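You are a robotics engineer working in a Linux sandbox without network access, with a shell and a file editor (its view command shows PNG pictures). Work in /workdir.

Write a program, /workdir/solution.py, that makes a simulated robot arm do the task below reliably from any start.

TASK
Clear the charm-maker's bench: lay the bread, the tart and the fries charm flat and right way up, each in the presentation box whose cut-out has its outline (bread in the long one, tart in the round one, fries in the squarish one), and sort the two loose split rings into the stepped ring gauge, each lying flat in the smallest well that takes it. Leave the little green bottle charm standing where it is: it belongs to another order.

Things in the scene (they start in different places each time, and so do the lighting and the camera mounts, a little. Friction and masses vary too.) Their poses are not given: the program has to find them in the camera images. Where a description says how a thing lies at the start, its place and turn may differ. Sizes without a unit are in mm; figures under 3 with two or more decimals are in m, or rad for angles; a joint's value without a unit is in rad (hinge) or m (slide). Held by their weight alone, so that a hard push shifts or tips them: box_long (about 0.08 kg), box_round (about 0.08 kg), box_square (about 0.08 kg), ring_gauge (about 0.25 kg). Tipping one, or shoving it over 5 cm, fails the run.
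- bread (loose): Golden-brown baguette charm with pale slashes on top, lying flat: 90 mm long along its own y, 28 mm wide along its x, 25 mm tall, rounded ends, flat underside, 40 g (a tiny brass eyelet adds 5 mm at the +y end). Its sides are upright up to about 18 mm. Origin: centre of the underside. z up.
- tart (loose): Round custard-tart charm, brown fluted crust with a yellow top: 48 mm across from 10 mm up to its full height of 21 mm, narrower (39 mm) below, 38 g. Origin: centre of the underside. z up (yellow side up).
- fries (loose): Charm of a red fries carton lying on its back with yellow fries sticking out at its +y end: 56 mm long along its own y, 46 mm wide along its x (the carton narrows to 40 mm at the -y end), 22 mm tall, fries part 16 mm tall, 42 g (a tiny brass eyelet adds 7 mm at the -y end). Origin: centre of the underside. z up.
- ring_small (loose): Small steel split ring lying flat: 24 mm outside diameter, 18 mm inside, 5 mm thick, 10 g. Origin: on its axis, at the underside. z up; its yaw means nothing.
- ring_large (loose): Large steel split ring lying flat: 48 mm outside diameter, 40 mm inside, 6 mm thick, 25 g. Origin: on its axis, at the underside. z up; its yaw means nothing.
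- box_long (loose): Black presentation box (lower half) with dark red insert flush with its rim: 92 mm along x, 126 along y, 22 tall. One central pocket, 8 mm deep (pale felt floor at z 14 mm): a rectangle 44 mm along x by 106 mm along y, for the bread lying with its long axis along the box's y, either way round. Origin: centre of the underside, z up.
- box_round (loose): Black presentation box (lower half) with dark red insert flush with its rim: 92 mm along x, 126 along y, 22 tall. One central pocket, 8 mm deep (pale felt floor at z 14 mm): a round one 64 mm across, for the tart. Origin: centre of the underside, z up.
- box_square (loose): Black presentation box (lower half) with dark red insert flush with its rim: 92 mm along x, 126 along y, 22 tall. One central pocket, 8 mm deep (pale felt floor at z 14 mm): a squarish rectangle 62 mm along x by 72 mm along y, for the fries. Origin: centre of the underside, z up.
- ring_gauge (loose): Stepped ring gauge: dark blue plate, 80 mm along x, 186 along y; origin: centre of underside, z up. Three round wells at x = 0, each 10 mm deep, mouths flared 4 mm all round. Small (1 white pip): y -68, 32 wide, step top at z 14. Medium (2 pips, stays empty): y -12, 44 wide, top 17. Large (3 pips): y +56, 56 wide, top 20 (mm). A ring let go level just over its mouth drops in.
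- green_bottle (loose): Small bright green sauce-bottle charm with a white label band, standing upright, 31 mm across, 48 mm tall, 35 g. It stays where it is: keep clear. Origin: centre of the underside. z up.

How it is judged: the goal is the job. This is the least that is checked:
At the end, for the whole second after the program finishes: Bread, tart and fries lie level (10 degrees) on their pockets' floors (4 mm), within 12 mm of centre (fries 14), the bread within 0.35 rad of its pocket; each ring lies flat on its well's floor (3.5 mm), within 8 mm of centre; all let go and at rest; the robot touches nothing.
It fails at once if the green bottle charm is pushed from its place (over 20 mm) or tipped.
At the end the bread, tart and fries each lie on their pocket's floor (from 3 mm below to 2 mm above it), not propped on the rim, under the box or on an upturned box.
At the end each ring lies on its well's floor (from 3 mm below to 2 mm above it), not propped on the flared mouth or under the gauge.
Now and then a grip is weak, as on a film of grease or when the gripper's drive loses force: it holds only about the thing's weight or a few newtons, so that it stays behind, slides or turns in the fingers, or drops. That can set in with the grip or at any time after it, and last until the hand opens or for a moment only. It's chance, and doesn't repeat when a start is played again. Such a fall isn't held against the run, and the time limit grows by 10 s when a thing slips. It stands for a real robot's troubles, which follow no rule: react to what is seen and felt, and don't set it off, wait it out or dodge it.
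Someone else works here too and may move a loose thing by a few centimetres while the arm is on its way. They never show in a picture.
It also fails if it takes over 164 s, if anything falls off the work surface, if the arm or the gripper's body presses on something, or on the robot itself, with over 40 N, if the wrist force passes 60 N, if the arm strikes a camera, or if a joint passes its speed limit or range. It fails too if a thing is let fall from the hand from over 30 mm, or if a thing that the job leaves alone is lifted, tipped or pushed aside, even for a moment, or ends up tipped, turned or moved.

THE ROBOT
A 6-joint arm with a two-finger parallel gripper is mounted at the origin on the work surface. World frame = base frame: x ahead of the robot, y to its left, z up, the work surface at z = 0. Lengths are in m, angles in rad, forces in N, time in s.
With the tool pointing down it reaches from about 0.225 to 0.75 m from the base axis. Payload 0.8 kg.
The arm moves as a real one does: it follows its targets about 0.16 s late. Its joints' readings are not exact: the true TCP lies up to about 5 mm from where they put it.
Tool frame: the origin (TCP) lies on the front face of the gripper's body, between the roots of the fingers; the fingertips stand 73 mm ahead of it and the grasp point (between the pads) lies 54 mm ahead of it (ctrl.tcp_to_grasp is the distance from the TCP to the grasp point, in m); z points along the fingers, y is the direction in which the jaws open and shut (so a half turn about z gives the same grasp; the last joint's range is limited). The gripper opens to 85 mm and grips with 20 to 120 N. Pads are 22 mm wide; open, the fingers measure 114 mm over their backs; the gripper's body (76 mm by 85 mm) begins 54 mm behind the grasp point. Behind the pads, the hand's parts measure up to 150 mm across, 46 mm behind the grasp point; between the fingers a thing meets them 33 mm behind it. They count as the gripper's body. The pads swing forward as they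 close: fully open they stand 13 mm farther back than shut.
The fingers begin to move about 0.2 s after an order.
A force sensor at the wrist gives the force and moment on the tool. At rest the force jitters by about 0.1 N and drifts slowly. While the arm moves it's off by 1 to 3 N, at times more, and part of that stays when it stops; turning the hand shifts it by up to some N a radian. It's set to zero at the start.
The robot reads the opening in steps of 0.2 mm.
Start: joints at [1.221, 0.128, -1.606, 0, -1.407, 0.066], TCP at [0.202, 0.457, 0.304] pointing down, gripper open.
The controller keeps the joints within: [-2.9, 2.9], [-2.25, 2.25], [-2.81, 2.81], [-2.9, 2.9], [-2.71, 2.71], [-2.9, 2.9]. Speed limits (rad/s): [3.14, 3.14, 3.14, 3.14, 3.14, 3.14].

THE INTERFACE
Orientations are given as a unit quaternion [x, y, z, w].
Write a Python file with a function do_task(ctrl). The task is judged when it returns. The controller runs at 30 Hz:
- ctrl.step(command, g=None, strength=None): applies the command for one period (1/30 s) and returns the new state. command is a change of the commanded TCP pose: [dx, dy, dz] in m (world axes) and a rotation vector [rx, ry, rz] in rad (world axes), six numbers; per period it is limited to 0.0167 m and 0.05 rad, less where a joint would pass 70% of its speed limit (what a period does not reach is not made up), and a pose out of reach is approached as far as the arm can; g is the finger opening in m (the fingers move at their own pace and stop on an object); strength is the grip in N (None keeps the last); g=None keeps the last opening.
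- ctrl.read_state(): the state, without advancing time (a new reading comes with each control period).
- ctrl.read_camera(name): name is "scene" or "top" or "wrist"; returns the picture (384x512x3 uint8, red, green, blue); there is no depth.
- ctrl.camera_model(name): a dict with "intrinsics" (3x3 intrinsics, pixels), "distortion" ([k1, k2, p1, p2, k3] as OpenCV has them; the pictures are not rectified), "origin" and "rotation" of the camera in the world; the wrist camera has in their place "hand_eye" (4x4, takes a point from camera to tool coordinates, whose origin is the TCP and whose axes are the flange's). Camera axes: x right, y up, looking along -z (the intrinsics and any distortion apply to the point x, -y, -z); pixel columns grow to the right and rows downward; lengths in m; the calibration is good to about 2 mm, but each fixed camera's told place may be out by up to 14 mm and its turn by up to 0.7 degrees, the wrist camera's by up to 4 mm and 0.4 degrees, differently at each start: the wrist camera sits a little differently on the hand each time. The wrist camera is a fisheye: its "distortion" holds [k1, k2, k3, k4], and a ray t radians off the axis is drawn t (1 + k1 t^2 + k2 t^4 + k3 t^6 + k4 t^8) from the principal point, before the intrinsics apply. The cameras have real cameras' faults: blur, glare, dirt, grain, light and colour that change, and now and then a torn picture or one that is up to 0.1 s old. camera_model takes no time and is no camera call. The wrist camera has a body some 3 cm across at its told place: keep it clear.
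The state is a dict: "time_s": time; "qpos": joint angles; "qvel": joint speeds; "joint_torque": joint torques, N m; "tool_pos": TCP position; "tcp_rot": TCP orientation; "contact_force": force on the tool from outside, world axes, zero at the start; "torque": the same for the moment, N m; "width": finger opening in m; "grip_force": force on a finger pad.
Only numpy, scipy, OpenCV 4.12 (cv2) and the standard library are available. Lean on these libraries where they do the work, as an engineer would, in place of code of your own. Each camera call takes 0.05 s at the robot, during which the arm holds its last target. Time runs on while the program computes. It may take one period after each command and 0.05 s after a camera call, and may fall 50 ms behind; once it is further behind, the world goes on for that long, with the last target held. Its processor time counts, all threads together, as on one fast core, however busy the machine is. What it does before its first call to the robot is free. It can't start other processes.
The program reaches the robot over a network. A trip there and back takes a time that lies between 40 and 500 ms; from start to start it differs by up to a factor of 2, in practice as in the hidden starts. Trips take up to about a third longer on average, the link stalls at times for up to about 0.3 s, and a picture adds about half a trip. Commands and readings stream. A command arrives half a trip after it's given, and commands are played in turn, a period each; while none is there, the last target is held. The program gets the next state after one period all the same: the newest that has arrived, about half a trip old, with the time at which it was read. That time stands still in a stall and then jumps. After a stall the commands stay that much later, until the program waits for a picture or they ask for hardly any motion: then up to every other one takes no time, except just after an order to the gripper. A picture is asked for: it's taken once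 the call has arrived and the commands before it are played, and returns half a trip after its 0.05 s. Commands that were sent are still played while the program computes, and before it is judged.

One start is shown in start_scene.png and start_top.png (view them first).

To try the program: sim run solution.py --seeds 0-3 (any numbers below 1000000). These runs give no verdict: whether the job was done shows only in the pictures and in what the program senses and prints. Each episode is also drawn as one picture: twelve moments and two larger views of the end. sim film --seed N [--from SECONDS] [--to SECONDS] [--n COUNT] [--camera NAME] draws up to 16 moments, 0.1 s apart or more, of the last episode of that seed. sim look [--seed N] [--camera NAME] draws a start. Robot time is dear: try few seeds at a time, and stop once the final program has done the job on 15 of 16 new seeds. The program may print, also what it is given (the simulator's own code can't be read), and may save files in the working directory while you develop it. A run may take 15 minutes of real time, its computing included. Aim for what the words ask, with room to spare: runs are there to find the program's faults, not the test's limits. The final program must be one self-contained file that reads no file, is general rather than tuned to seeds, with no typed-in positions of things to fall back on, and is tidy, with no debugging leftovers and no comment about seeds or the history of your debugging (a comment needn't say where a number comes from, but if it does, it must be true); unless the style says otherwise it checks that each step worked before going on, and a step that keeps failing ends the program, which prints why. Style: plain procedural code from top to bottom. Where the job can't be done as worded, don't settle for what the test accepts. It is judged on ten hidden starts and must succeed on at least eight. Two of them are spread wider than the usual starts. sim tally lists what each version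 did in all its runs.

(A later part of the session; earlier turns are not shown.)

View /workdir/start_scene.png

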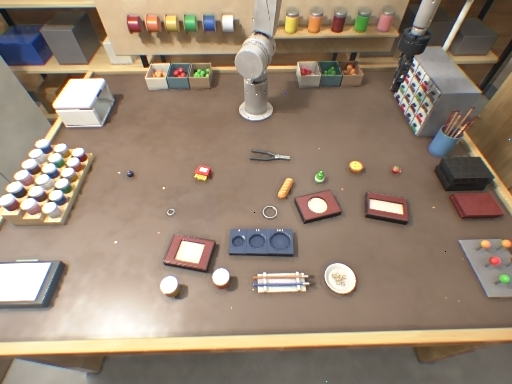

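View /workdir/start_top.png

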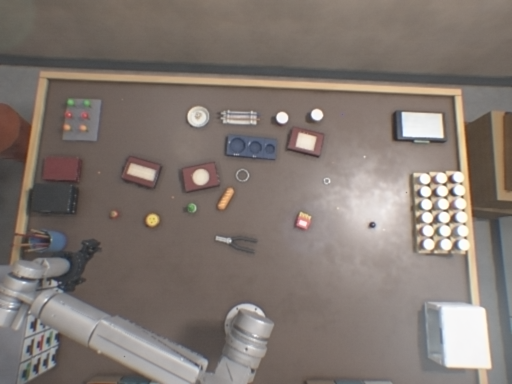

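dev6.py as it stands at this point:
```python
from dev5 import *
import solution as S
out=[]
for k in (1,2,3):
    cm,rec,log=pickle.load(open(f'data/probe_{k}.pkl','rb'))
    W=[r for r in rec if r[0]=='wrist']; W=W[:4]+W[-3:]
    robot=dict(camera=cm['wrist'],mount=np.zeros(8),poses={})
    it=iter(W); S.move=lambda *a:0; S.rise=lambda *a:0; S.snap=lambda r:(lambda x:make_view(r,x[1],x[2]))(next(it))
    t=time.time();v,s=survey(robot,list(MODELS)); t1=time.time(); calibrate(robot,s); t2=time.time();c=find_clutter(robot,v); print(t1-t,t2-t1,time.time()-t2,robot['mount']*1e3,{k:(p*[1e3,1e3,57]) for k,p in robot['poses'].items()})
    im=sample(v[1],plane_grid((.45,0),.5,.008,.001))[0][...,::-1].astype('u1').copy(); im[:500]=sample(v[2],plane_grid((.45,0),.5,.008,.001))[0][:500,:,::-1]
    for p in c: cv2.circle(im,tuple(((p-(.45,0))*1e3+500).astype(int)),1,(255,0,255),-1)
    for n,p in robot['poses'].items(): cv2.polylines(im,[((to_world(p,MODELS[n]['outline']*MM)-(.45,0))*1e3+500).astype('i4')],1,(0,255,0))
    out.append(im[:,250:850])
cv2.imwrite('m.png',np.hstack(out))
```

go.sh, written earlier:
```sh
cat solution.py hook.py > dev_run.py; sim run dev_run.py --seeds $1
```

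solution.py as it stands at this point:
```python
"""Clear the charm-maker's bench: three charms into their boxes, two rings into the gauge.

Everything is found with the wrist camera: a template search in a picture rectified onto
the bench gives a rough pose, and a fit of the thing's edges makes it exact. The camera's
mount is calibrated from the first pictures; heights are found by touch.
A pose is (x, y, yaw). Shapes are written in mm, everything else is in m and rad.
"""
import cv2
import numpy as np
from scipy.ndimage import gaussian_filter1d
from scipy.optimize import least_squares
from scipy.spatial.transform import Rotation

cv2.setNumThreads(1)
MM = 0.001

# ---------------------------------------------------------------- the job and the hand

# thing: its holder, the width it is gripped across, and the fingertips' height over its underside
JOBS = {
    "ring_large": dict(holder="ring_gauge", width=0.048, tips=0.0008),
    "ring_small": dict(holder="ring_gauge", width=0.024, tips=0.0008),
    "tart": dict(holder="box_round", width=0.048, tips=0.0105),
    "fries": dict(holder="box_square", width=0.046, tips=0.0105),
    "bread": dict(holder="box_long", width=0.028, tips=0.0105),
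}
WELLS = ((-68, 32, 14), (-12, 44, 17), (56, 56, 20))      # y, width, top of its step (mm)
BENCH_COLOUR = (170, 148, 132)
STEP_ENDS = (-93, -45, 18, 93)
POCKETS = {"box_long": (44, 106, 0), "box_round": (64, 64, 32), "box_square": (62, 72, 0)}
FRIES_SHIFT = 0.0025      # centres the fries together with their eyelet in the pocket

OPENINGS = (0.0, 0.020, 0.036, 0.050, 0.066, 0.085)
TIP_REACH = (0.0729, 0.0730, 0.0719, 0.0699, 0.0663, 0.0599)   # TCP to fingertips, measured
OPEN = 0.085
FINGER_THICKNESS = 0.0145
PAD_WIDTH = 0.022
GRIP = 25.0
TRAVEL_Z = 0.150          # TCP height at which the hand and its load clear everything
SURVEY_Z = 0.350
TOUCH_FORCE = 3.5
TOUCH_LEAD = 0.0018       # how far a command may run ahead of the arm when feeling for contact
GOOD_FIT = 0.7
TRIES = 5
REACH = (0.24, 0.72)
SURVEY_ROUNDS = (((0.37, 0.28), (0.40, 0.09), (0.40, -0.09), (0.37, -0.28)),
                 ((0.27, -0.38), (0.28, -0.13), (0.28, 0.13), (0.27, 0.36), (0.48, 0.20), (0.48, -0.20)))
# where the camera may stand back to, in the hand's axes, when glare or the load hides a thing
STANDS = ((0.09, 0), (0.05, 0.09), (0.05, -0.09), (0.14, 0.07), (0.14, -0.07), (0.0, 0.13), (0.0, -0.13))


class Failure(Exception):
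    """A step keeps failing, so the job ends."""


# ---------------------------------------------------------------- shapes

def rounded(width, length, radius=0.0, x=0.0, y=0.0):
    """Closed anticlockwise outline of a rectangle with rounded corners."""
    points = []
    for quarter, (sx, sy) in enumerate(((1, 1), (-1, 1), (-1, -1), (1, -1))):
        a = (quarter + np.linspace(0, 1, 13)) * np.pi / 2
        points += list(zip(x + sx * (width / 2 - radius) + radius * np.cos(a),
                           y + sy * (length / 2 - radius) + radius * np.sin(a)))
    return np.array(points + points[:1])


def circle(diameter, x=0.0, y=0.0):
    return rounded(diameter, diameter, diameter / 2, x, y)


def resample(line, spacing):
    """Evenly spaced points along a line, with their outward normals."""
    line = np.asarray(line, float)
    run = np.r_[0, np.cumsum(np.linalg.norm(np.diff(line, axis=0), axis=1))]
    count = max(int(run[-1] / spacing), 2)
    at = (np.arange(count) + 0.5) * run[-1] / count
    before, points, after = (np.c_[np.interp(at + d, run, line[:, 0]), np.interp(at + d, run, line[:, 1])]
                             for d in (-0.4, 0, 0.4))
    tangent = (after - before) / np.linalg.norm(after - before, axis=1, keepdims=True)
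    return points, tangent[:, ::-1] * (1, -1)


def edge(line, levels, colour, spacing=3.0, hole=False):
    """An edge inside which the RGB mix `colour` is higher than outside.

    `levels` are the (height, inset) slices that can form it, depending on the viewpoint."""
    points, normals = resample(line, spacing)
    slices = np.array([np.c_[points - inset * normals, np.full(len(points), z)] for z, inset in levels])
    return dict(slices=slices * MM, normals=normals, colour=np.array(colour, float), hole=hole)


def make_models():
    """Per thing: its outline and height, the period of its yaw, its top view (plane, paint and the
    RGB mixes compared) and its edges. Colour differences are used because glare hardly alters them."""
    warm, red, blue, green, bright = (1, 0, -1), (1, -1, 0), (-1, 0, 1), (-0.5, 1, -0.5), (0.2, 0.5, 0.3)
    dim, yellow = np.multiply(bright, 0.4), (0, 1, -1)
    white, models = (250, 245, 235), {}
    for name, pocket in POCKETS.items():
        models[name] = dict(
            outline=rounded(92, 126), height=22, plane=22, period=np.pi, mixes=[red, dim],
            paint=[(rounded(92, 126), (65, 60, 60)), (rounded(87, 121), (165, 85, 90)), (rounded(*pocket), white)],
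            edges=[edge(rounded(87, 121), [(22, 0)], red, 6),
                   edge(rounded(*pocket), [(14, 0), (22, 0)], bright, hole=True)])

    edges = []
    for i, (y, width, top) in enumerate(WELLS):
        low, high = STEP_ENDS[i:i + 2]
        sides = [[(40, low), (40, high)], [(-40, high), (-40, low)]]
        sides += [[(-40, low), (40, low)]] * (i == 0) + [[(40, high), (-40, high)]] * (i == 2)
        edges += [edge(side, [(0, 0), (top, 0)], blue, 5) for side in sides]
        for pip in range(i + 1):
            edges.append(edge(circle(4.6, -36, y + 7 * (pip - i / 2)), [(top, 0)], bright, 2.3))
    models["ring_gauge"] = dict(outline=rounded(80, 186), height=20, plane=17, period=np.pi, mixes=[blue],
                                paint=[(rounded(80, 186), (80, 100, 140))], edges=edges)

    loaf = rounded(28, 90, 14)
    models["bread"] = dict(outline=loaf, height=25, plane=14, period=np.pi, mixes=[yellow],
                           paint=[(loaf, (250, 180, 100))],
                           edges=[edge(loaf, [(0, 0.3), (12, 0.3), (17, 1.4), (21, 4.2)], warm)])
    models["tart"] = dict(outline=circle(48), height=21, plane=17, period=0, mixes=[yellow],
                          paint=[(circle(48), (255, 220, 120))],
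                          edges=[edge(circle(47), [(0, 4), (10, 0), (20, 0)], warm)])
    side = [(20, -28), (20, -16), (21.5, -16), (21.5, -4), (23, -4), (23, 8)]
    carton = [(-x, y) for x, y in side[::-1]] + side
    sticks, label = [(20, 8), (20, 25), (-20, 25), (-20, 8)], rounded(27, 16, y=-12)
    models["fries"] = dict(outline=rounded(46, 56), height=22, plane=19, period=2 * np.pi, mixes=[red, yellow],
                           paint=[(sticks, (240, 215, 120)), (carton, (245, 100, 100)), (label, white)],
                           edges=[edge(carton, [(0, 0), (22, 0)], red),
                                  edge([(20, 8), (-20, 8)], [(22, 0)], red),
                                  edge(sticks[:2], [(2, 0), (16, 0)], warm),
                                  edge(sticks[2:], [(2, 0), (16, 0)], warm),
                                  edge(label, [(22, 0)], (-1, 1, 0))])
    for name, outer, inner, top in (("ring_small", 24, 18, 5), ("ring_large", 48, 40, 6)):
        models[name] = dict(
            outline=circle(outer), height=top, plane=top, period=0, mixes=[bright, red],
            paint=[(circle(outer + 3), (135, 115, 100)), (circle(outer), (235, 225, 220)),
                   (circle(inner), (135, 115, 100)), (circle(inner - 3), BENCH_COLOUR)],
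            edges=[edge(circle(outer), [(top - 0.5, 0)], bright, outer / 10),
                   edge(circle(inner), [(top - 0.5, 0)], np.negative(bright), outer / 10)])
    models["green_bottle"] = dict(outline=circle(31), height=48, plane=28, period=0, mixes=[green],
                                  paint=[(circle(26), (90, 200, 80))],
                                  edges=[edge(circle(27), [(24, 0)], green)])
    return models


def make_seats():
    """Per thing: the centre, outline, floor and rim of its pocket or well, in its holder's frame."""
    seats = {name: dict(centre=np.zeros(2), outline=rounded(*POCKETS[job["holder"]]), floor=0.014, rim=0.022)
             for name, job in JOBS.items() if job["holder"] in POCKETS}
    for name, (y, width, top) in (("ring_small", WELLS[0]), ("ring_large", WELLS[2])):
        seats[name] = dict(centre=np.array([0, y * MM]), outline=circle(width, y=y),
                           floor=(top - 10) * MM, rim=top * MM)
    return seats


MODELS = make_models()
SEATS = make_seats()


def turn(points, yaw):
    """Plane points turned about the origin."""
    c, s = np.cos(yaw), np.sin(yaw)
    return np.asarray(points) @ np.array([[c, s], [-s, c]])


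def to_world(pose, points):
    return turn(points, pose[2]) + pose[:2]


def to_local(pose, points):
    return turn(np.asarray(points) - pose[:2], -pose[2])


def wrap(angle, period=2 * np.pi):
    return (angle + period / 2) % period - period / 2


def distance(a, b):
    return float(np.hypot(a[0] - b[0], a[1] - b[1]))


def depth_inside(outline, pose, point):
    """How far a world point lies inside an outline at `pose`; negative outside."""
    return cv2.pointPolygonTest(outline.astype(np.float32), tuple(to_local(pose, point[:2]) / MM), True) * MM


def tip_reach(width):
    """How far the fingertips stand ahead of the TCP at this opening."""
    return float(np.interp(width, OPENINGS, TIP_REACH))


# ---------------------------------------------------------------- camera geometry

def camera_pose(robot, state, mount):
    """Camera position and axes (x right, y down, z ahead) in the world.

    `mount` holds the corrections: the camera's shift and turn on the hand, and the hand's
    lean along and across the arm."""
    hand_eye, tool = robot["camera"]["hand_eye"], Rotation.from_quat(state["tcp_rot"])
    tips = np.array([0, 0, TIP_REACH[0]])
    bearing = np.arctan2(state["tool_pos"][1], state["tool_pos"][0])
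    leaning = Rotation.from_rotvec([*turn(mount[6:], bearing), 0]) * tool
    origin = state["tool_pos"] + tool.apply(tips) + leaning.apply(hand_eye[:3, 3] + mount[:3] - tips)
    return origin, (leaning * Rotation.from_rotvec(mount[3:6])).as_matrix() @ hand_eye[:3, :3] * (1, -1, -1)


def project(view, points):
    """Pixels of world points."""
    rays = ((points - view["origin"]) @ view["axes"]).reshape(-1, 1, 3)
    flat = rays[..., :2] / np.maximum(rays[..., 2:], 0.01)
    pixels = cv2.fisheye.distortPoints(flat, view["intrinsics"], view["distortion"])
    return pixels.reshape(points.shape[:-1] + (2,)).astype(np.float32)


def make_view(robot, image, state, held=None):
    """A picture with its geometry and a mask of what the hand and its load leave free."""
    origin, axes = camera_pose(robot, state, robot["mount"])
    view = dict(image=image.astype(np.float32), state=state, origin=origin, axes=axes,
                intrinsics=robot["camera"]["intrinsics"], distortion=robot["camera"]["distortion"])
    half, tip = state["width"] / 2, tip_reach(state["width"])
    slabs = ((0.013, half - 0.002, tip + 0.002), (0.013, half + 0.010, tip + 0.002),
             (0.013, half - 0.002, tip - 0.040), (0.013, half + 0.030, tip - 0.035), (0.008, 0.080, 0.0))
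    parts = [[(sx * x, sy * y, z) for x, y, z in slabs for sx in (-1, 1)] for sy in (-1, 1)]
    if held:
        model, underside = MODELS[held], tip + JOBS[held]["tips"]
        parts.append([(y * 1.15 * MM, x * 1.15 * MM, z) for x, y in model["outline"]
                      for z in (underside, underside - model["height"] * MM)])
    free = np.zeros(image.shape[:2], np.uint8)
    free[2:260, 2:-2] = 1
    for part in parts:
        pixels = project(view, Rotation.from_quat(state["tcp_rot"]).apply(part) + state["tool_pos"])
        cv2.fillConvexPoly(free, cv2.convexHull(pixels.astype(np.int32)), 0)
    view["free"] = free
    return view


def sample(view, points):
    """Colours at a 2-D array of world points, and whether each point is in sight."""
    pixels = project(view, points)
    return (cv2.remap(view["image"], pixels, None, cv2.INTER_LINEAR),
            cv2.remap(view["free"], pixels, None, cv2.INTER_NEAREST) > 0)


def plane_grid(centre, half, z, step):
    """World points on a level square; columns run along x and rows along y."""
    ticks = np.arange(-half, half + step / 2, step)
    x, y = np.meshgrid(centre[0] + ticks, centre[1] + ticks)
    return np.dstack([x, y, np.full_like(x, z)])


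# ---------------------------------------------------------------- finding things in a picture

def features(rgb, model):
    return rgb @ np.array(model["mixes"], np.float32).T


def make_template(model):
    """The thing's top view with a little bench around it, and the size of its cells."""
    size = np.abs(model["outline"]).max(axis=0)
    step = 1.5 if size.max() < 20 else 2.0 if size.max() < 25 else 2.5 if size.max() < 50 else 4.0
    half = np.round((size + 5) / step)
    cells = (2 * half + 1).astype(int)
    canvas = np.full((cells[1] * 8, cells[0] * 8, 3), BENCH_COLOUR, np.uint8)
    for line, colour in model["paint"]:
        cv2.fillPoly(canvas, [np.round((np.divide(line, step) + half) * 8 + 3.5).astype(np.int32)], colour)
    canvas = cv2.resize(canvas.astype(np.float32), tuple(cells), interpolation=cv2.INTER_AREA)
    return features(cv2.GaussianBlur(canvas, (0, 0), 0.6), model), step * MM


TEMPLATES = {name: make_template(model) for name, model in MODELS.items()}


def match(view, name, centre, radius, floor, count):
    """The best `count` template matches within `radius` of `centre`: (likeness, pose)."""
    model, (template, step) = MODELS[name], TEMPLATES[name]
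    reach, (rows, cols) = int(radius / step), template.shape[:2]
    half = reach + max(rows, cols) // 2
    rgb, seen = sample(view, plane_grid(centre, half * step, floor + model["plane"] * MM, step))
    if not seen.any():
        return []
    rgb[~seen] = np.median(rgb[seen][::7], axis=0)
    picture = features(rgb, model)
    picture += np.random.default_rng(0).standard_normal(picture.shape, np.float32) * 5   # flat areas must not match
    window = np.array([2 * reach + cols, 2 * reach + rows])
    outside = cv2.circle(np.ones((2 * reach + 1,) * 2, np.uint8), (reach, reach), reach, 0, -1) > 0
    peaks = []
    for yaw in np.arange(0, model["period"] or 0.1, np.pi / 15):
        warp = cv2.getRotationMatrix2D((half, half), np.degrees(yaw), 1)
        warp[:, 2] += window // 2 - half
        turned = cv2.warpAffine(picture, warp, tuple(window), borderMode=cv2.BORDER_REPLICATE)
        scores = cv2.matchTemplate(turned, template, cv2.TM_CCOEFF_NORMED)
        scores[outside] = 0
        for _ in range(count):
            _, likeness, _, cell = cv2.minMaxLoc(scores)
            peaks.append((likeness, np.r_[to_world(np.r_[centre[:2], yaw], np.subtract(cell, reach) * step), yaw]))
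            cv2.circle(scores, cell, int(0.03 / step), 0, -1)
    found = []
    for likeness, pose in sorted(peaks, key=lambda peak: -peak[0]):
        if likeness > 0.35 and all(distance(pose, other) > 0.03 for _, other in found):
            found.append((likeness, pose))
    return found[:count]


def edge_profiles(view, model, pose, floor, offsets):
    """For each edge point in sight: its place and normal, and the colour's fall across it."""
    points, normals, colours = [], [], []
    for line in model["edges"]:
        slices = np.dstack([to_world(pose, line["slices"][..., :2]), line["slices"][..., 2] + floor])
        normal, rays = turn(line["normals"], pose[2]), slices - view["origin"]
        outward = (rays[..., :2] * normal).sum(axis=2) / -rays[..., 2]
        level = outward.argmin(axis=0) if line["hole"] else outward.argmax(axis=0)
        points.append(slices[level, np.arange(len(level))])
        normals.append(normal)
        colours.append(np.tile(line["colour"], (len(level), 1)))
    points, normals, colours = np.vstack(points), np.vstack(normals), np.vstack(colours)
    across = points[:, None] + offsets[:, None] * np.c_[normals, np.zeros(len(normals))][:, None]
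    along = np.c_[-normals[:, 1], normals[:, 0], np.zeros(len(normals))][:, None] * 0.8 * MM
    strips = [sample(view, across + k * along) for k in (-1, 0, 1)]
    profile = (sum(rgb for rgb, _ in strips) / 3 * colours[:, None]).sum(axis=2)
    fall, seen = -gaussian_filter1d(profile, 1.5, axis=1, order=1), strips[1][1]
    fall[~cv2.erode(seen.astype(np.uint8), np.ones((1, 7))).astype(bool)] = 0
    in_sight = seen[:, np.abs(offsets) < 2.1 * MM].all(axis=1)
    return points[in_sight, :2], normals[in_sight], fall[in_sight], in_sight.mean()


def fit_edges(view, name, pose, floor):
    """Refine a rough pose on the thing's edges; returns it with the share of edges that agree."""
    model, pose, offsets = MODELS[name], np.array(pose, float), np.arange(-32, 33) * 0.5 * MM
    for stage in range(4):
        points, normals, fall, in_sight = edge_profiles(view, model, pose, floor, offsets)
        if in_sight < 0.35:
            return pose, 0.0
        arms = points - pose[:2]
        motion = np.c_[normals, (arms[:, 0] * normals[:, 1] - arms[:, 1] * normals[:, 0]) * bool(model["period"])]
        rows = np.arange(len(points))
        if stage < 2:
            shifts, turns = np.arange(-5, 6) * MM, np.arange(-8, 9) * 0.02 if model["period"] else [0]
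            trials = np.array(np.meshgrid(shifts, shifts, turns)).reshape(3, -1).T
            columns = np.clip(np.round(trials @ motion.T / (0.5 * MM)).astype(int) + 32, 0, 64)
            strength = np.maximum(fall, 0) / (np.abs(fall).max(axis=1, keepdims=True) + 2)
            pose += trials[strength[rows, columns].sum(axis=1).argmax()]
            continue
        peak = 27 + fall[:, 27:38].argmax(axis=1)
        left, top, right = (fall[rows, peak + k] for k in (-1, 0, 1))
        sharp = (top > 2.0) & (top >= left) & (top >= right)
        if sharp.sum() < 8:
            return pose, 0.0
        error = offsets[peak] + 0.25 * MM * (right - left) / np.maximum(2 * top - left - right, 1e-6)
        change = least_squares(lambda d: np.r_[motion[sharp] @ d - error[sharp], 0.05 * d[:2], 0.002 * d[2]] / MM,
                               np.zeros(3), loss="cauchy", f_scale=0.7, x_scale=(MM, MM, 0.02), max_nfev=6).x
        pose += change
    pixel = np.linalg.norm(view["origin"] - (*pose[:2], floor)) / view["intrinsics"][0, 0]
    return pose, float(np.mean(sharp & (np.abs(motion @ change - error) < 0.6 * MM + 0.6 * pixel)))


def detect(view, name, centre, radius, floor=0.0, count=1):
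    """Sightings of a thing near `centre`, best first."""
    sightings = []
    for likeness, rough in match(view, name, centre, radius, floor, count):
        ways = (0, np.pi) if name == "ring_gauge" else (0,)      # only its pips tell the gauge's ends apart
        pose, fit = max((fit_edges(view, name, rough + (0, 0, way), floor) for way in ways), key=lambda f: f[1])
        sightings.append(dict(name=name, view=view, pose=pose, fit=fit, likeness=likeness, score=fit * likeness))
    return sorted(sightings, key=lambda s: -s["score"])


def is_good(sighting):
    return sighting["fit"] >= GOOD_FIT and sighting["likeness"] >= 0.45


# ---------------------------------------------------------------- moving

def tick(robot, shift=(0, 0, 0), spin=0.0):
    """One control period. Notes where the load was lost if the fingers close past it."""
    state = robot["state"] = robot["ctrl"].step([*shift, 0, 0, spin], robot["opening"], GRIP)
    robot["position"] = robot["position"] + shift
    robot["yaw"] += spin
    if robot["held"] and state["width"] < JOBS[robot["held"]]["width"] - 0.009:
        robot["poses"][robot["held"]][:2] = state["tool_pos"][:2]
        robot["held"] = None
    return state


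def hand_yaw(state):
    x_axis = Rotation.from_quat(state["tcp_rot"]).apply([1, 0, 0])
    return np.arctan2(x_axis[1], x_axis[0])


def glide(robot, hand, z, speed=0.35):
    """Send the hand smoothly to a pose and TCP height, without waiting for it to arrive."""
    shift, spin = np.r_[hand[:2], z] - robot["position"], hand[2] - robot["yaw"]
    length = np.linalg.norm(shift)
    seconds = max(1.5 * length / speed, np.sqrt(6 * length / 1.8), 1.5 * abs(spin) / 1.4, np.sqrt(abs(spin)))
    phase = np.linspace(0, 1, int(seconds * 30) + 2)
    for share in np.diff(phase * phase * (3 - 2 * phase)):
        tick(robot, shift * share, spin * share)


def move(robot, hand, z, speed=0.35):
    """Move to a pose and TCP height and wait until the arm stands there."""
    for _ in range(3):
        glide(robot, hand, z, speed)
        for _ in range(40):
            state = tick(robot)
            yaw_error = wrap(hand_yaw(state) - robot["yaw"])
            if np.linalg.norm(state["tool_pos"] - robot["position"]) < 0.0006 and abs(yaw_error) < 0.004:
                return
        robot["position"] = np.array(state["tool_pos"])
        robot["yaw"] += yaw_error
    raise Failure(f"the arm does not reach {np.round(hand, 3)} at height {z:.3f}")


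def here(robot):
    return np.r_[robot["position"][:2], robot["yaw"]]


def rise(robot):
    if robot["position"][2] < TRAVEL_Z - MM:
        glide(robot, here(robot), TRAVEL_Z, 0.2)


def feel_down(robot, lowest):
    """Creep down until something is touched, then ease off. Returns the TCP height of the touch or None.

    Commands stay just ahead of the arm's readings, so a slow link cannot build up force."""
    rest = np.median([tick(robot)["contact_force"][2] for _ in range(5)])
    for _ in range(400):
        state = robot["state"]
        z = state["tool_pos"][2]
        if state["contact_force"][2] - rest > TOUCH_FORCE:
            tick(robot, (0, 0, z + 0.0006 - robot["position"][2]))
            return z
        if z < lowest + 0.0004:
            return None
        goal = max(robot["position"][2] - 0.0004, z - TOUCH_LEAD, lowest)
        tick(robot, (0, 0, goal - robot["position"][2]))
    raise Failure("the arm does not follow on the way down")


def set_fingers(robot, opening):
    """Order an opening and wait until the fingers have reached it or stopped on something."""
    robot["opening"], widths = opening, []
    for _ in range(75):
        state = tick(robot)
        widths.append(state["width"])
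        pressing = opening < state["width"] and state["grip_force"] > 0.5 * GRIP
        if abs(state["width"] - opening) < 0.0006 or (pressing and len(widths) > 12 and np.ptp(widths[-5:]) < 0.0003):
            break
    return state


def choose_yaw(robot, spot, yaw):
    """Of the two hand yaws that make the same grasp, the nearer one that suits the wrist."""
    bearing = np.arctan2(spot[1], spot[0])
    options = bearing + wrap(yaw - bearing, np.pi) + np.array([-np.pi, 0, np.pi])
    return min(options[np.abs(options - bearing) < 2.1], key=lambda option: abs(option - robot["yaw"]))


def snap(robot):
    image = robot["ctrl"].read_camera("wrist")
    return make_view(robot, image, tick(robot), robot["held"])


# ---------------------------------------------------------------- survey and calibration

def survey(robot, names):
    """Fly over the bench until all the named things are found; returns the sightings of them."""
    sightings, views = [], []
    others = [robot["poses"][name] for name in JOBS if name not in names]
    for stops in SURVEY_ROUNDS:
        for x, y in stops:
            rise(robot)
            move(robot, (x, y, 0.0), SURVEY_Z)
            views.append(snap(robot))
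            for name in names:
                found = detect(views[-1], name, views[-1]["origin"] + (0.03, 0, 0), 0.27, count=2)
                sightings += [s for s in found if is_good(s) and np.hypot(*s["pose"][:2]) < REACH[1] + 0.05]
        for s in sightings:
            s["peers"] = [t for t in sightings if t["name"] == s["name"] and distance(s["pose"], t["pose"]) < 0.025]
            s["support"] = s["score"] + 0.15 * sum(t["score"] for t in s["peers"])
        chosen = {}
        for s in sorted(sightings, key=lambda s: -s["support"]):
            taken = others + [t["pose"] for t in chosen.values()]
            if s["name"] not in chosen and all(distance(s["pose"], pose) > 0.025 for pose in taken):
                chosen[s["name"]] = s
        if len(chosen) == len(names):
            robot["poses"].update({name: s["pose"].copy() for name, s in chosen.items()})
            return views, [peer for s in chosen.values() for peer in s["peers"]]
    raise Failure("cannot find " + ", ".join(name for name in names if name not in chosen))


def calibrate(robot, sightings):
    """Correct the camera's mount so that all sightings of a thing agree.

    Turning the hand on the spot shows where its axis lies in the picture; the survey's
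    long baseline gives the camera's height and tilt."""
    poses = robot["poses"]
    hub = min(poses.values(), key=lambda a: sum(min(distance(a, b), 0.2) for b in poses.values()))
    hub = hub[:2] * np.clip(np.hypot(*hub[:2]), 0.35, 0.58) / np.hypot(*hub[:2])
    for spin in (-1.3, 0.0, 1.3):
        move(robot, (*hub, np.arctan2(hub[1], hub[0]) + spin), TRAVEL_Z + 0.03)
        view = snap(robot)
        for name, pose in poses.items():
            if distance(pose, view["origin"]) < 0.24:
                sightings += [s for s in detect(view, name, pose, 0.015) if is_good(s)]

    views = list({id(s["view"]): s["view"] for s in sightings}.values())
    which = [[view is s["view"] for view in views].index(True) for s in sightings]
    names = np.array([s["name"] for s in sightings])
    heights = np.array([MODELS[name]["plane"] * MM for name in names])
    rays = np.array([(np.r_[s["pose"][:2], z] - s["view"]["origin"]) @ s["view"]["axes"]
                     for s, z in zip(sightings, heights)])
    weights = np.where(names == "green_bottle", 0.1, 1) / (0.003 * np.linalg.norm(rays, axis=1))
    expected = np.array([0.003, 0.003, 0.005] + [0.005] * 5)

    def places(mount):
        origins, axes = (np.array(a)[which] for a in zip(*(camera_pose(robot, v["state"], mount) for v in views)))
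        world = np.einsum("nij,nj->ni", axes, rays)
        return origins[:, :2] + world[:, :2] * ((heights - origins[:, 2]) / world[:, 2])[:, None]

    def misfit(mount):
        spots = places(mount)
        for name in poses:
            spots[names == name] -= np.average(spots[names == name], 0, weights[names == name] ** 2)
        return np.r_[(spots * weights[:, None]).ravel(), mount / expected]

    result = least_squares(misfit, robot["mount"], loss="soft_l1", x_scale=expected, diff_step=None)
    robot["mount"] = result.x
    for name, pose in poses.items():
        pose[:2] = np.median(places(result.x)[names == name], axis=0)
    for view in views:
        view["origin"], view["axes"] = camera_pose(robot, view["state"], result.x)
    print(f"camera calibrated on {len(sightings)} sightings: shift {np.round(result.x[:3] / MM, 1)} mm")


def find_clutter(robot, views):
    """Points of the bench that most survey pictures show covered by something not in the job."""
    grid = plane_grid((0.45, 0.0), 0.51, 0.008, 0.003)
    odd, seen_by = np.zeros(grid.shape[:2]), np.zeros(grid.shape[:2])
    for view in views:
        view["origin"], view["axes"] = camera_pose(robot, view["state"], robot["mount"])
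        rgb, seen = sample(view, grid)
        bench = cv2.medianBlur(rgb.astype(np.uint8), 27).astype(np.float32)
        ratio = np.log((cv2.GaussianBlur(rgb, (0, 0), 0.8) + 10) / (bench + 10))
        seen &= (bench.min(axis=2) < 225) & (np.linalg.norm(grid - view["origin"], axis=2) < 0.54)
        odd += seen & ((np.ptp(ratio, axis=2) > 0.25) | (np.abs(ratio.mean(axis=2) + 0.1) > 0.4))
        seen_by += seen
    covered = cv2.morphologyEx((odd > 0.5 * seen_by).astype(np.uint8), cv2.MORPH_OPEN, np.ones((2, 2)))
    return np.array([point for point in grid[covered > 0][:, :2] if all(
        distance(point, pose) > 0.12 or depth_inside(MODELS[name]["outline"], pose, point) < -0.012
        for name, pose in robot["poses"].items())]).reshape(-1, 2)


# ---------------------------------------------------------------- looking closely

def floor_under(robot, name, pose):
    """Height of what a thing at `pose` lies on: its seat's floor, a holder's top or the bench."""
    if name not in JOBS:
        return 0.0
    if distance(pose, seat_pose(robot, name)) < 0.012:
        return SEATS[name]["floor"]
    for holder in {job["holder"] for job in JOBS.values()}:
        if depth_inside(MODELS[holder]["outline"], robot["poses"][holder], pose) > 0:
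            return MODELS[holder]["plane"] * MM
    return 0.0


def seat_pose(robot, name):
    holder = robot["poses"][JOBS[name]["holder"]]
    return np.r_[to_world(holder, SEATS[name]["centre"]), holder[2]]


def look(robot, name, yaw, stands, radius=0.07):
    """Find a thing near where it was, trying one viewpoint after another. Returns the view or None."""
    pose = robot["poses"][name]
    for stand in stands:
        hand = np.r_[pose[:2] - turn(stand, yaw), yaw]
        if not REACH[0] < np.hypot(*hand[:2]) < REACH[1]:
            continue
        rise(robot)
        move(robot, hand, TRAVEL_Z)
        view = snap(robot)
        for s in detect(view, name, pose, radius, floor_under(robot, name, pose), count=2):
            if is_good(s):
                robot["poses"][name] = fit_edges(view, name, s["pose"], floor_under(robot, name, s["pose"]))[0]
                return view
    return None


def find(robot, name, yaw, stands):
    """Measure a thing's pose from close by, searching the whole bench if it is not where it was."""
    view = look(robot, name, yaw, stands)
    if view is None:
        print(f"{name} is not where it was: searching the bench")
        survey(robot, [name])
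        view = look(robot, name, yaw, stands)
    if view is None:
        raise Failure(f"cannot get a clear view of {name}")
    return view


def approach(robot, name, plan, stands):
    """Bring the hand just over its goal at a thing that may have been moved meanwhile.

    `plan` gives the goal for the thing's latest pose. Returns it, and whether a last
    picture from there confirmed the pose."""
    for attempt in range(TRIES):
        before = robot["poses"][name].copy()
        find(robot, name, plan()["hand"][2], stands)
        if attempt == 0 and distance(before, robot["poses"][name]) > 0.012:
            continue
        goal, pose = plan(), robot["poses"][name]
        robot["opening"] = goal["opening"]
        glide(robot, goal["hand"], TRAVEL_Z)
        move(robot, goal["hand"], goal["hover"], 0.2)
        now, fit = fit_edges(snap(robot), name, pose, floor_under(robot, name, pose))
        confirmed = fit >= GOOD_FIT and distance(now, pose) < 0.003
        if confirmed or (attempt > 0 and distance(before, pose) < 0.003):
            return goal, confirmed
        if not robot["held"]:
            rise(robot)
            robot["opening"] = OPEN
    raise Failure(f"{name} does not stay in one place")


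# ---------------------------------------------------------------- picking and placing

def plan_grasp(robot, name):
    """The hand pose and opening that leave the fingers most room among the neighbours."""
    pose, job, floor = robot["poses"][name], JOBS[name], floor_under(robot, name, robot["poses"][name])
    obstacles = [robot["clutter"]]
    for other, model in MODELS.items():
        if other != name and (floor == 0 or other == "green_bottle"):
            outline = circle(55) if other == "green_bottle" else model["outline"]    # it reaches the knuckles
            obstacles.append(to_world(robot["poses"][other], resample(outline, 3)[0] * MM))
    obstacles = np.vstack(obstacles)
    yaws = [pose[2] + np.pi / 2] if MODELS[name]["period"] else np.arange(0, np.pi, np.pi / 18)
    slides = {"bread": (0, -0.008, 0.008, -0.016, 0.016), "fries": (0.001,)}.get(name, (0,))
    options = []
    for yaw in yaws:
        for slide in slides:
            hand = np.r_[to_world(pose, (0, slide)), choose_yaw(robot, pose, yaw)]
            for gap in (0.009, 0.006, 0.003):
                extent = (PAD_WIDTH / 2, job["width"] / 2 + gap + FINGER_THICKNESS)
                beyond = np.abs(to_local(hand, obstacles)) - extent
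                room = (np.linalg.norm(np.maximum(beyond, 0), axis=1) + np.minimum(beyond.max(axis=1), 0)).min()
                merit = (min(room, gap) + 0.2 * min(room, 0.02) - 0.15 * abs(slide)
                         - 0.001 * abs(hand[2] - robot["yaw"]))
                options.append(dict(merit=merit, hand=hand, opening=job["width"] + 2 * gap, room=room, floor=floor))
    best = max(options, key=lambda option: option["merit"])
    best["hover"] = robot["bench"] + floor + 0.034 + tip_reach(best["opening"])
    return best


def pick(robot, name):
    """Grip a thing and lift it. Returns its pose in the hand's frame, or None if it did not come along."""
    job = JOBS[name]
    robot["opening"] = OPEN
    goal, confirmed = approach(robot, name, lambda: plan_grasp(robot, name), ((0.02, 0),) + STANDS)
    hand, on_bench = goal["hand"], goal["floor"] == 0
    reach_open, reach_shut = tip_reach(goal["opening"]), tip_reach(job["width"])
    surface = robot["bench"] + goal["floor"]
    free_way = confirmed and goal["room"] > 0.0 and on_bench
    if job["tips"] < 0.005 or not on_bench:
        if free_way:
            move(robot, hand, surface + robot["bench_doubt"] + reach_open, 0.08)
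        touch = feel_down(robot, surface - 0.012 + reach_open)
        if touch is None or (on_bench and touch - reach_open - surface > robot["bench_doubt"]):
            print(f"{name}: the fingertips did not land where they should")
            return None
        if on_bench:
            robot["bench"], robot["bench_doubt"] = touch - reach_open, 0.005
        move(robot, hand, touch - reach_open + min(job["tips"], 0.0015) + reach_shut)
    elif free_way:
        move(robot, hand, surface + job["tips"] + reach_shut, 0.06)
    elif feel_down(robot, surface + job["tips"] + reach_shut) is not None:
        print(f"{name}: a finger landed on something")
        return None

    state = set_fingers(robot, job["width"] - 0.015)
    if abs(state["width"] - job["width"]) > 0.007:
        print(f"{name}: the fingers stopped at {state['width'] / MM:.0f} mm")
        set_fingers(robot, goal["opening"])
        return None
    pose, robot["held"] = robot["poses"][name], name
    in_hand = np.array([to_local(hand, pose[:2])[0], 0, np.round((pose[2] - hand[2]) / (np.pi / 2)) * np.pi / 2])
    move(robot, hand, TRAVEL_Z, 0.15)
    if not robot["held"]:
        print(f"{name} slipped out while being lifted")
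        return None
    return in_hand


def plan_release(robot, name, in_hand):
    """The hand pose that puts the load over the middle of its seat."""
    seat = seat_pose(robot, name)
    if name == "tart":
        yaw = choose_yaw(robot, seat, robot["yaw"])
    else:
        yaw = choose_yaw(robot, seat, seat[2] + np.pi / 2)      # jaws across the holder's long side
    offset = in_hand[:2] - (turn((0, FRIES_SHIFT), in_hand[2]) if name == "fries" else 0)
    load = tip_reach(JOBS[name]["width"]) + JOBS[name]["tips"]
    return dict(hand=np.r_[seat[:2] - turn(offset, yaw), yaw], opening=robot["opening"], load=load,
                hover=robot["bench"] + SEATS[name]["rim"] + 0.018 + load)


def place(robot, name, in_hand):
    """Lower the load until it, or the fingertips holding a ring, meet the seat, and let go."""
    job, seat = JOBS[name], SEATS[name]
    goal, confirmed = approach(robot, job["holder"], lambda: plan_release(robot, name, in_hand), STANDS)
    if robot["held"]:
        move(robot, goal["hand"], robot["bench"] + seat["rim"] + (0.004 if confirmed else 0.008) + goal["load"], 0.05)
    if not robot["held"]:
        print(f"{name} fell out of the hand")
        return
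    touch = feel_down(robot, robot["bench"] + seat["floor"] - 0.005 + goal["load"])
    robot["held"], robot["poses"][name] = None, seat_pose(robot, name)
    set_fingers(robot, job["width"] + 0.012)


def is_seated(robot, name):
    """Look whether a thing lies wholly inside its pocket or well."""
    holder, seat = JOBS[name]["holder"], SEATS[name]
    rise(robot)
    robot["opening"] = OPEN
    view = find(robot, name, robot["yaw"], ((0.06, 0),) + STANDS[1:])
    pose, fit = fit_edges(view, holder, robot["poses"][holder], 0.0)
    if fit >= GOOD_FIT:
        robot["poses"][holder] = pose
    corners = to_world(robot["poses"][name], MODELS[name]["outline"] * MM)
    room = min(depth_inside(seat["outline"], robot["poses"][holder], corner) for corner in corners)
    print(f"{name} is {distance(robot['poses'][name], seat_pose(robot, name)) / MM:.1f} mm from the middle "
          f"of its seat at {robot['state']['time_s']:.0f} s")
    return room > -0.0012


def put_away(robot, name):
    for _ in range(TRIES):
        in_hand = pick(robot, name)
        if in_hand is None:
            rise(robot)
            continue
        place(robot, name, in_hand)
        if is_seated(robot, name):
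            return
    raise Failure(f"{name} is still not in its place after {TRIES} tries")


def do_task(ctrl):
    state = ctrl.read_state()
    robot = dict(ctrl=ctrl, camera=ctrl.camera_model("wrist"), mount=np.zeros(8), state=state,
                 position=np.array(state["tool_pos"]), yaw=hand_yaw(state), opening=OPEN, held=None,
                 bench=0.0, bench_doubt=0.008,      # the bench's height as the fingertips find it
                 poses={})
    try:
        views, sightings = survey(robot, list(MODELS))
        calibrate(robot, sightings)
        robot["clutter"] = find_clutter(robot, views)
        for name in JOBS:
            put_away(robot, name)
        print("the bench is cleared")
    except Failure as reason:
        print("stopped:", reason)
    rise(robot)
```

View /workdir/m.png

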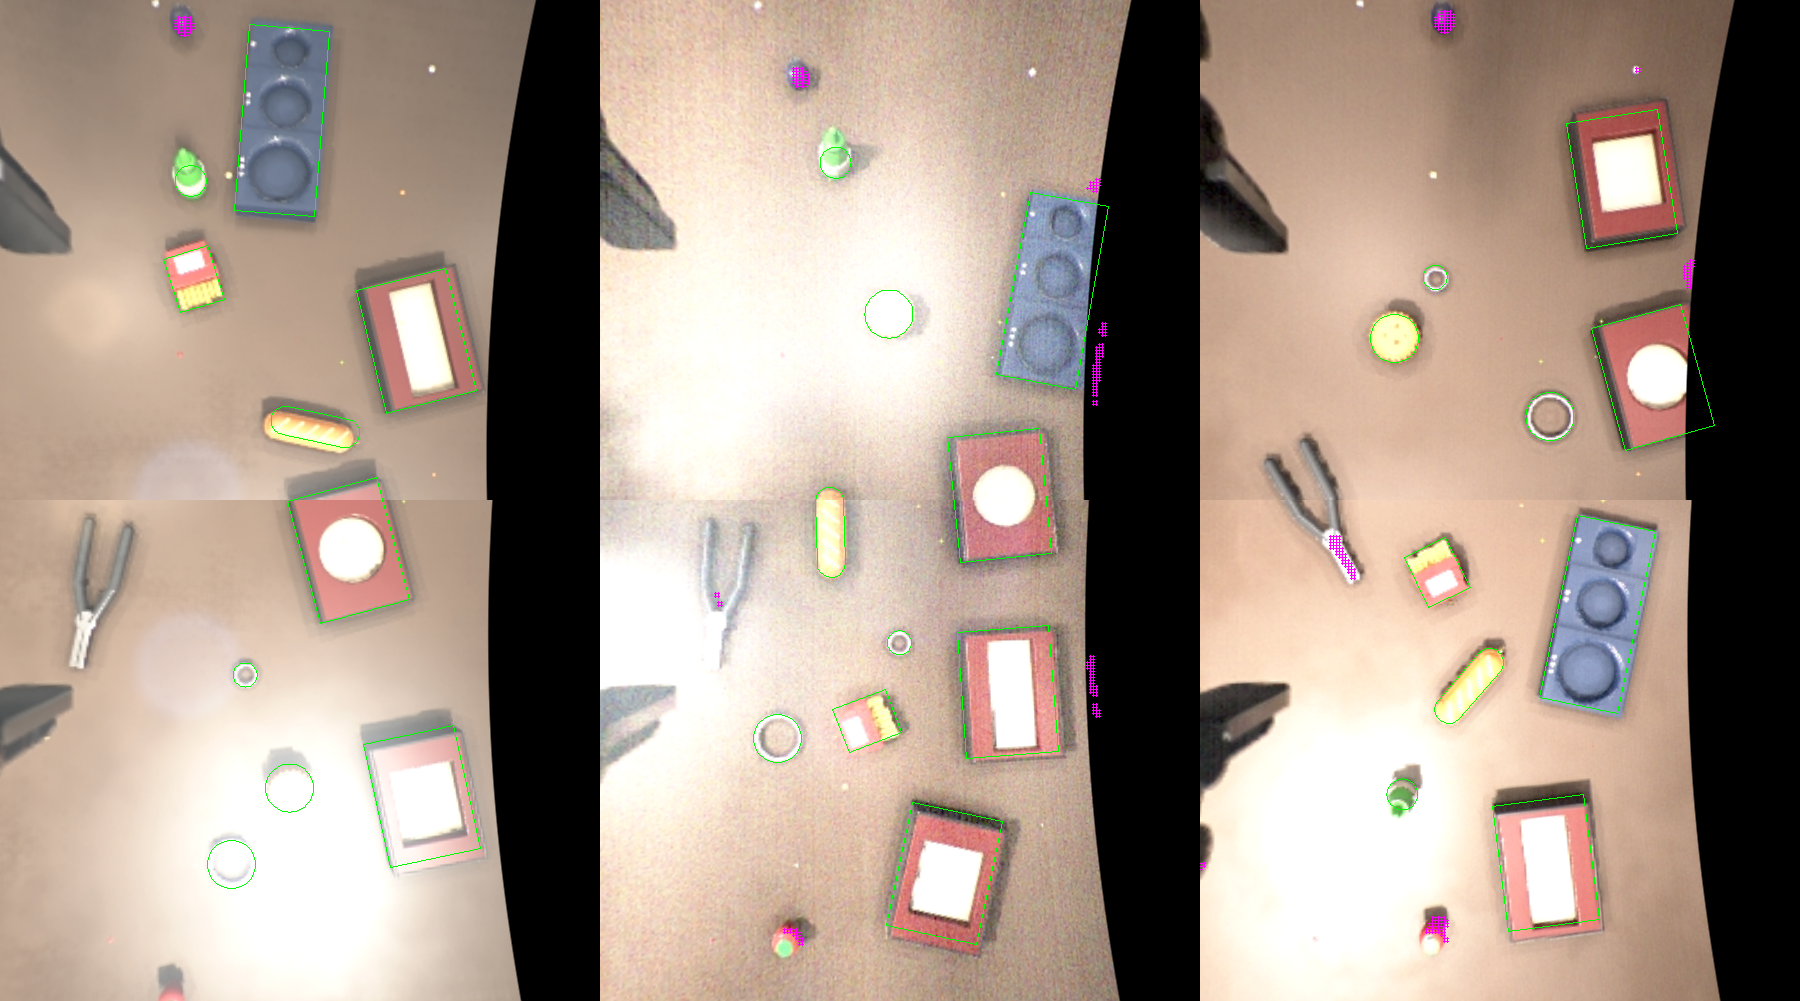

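```bash
cd /workdir; python3 - <<'E'
s=open('solution.py').read()
s=s.replace("(np.ptp(ratio, axis=2) > 0.25) | (np.abs(ratio.mean(axis=2) + 0.1) > 0.4)","(np.ptp(ratio, axis=2) > 0.16) | (np.abs(ratio.mean(axis=2) + 0.04) > 0.24)")
s=s.replace("        bench = cv2.medianBlur","        rgb[~seen] = np.median(rgb[seen][::7], axis=0)\n        bench = cv2.medianBlur")
s=s.replace("(odd > 0.5 * seen_by)","(odd > 0.49 * seen_by)")
s=s.replace("((0.37, 0.28), (0.40, 0.09), (0.40, -0.09), (0.37, -0.28))","((0.39, 0.28), (0.42, 0.09), (0.42, -0.09), (0.39, -0.28))").replace("SURVEY_Z = 0.350","SURVEY_Z = 0.365")
s=s.replace(", diff_step=None","")
open('solution.py','w').write(s)
E
OMP_NUM_THREADS=1 python3 dev6.py >/dev/null; sh go.sh 1
```

View /workdir/m.png

```text
seed 1: ran (100.97 s, 2.7 s of it while the program computed)
  peaks (forces smoothed over 0.04 s; joint_speed as a share of its limit): {'wrist_N': 15.35, 'joint_speed': 0.55}
  printed:
    camera calibrated on 32 sightings: shift [3.8 2.  1.7] mm
       [14.1] [ 3.8  2.   1.7 -4.2  1.  -1.3 -7.3  1.7] {'box_square': [0.491, -0.102, 0.03], 'bread': [0.515, 0.156, 0.605], 'box_long': [0.614, -0.315, 0.276], 'box_round': [0.644, 0.027, -0.051], 'tart': [0.399, -0.372, 0.0], 'ring_small': [0.378, -0.201, 0.0], 'ring_large': [0.476, 0.035, 0.0], 'ring_gauge': [0.604, 0.385, -0.026], 'fries': [0.407, 0.176, 2.231], 'green_bottle': [0.469, 0.338, 0.0]}
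       [16.5] approach ring_large conf=True fit=1.00 d=[0.  0.2] room=54 open=66
       [18.8] touch 12.0 above lowest; bench 0.0
       [20.0] fingers 45.9 25.6N
       [28.3] approach ring_gauge conf=False fit=0.00 d=[0. 0.] room=0 open=33
       [30.9] touch 12.5 above lowest; bench 0.0
       [33.4] fingers 52.0 22.9N
    ring_large is 2.9 mm from the middle of its seat at 35 s
       [39.3] approach ring_small conf=True fit=1.00 d=[0.1 0.1] room=42 open=42
       [41.2] touch 12.1 above lowest; bench 0.0
       [42.5] fingers 21.4 24.5N
       [47.6] approach ring_gauge conf=True fit=0.91 d=[0.1 0.1] room=0 open=9
       [49.6] touch 13.3 above lowest; bench 0.1
       [50.0] fingers 35.5 0.0N
    ring_small is 0.7 mm from the middle of its seat at 51 s
       [57.4] approach tart conf=True fit=0.96 d=[ 0.3 -0.4] room=36 open=66
       [58.7] fingers 46.7 25.2N
       [63.2] approach box_round conf=True fit=0.77 d=[-0.  0.] room=0 open=33
       [65.9] touch 5.5 above lowest; bench 0.1
       [66.3] fingers 59.8 0.0N
    tart is 0.3 mm from the middle of its seat at 68 s
       [70.6] approach fries conf=True fit=0.84 d=[0.5 0.3] room=-4 open=52
       [74.3] touch None above lowest; bench 0.1
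       [74.8] fingers 45.2 24.8N
       [79.6] approach box_square conf=True fit=0.89 d=[0.4 0.1] room=0 open=31
       [82.3] touch 5.5 above lowest; bench 0.1
       [82.7] fingers 57.8 0.0N
    fries is 2.8 mm from the middle of its seat at 84 s
       [87.1] approach bread conf=True fit=0.81 d=[ 0. -0.] room=35 open=46
       [88.5] fingers 27.0 27.1N
       [95.0] approach box_long conf=True fit=0.99 d=[0.5 0.4] room=0 open=13
       [97.7] touch 5.6 above lowest; bench 0.1
       [98.1] fingers 39.9 0.0N
    bread is 1.3 mm from the middle of its seat at 100 s
    the bench is cleared
    runs/r000.pkl
seed 1 drawn, picture: /workdir/pics/film_5_1.png
1 run
```

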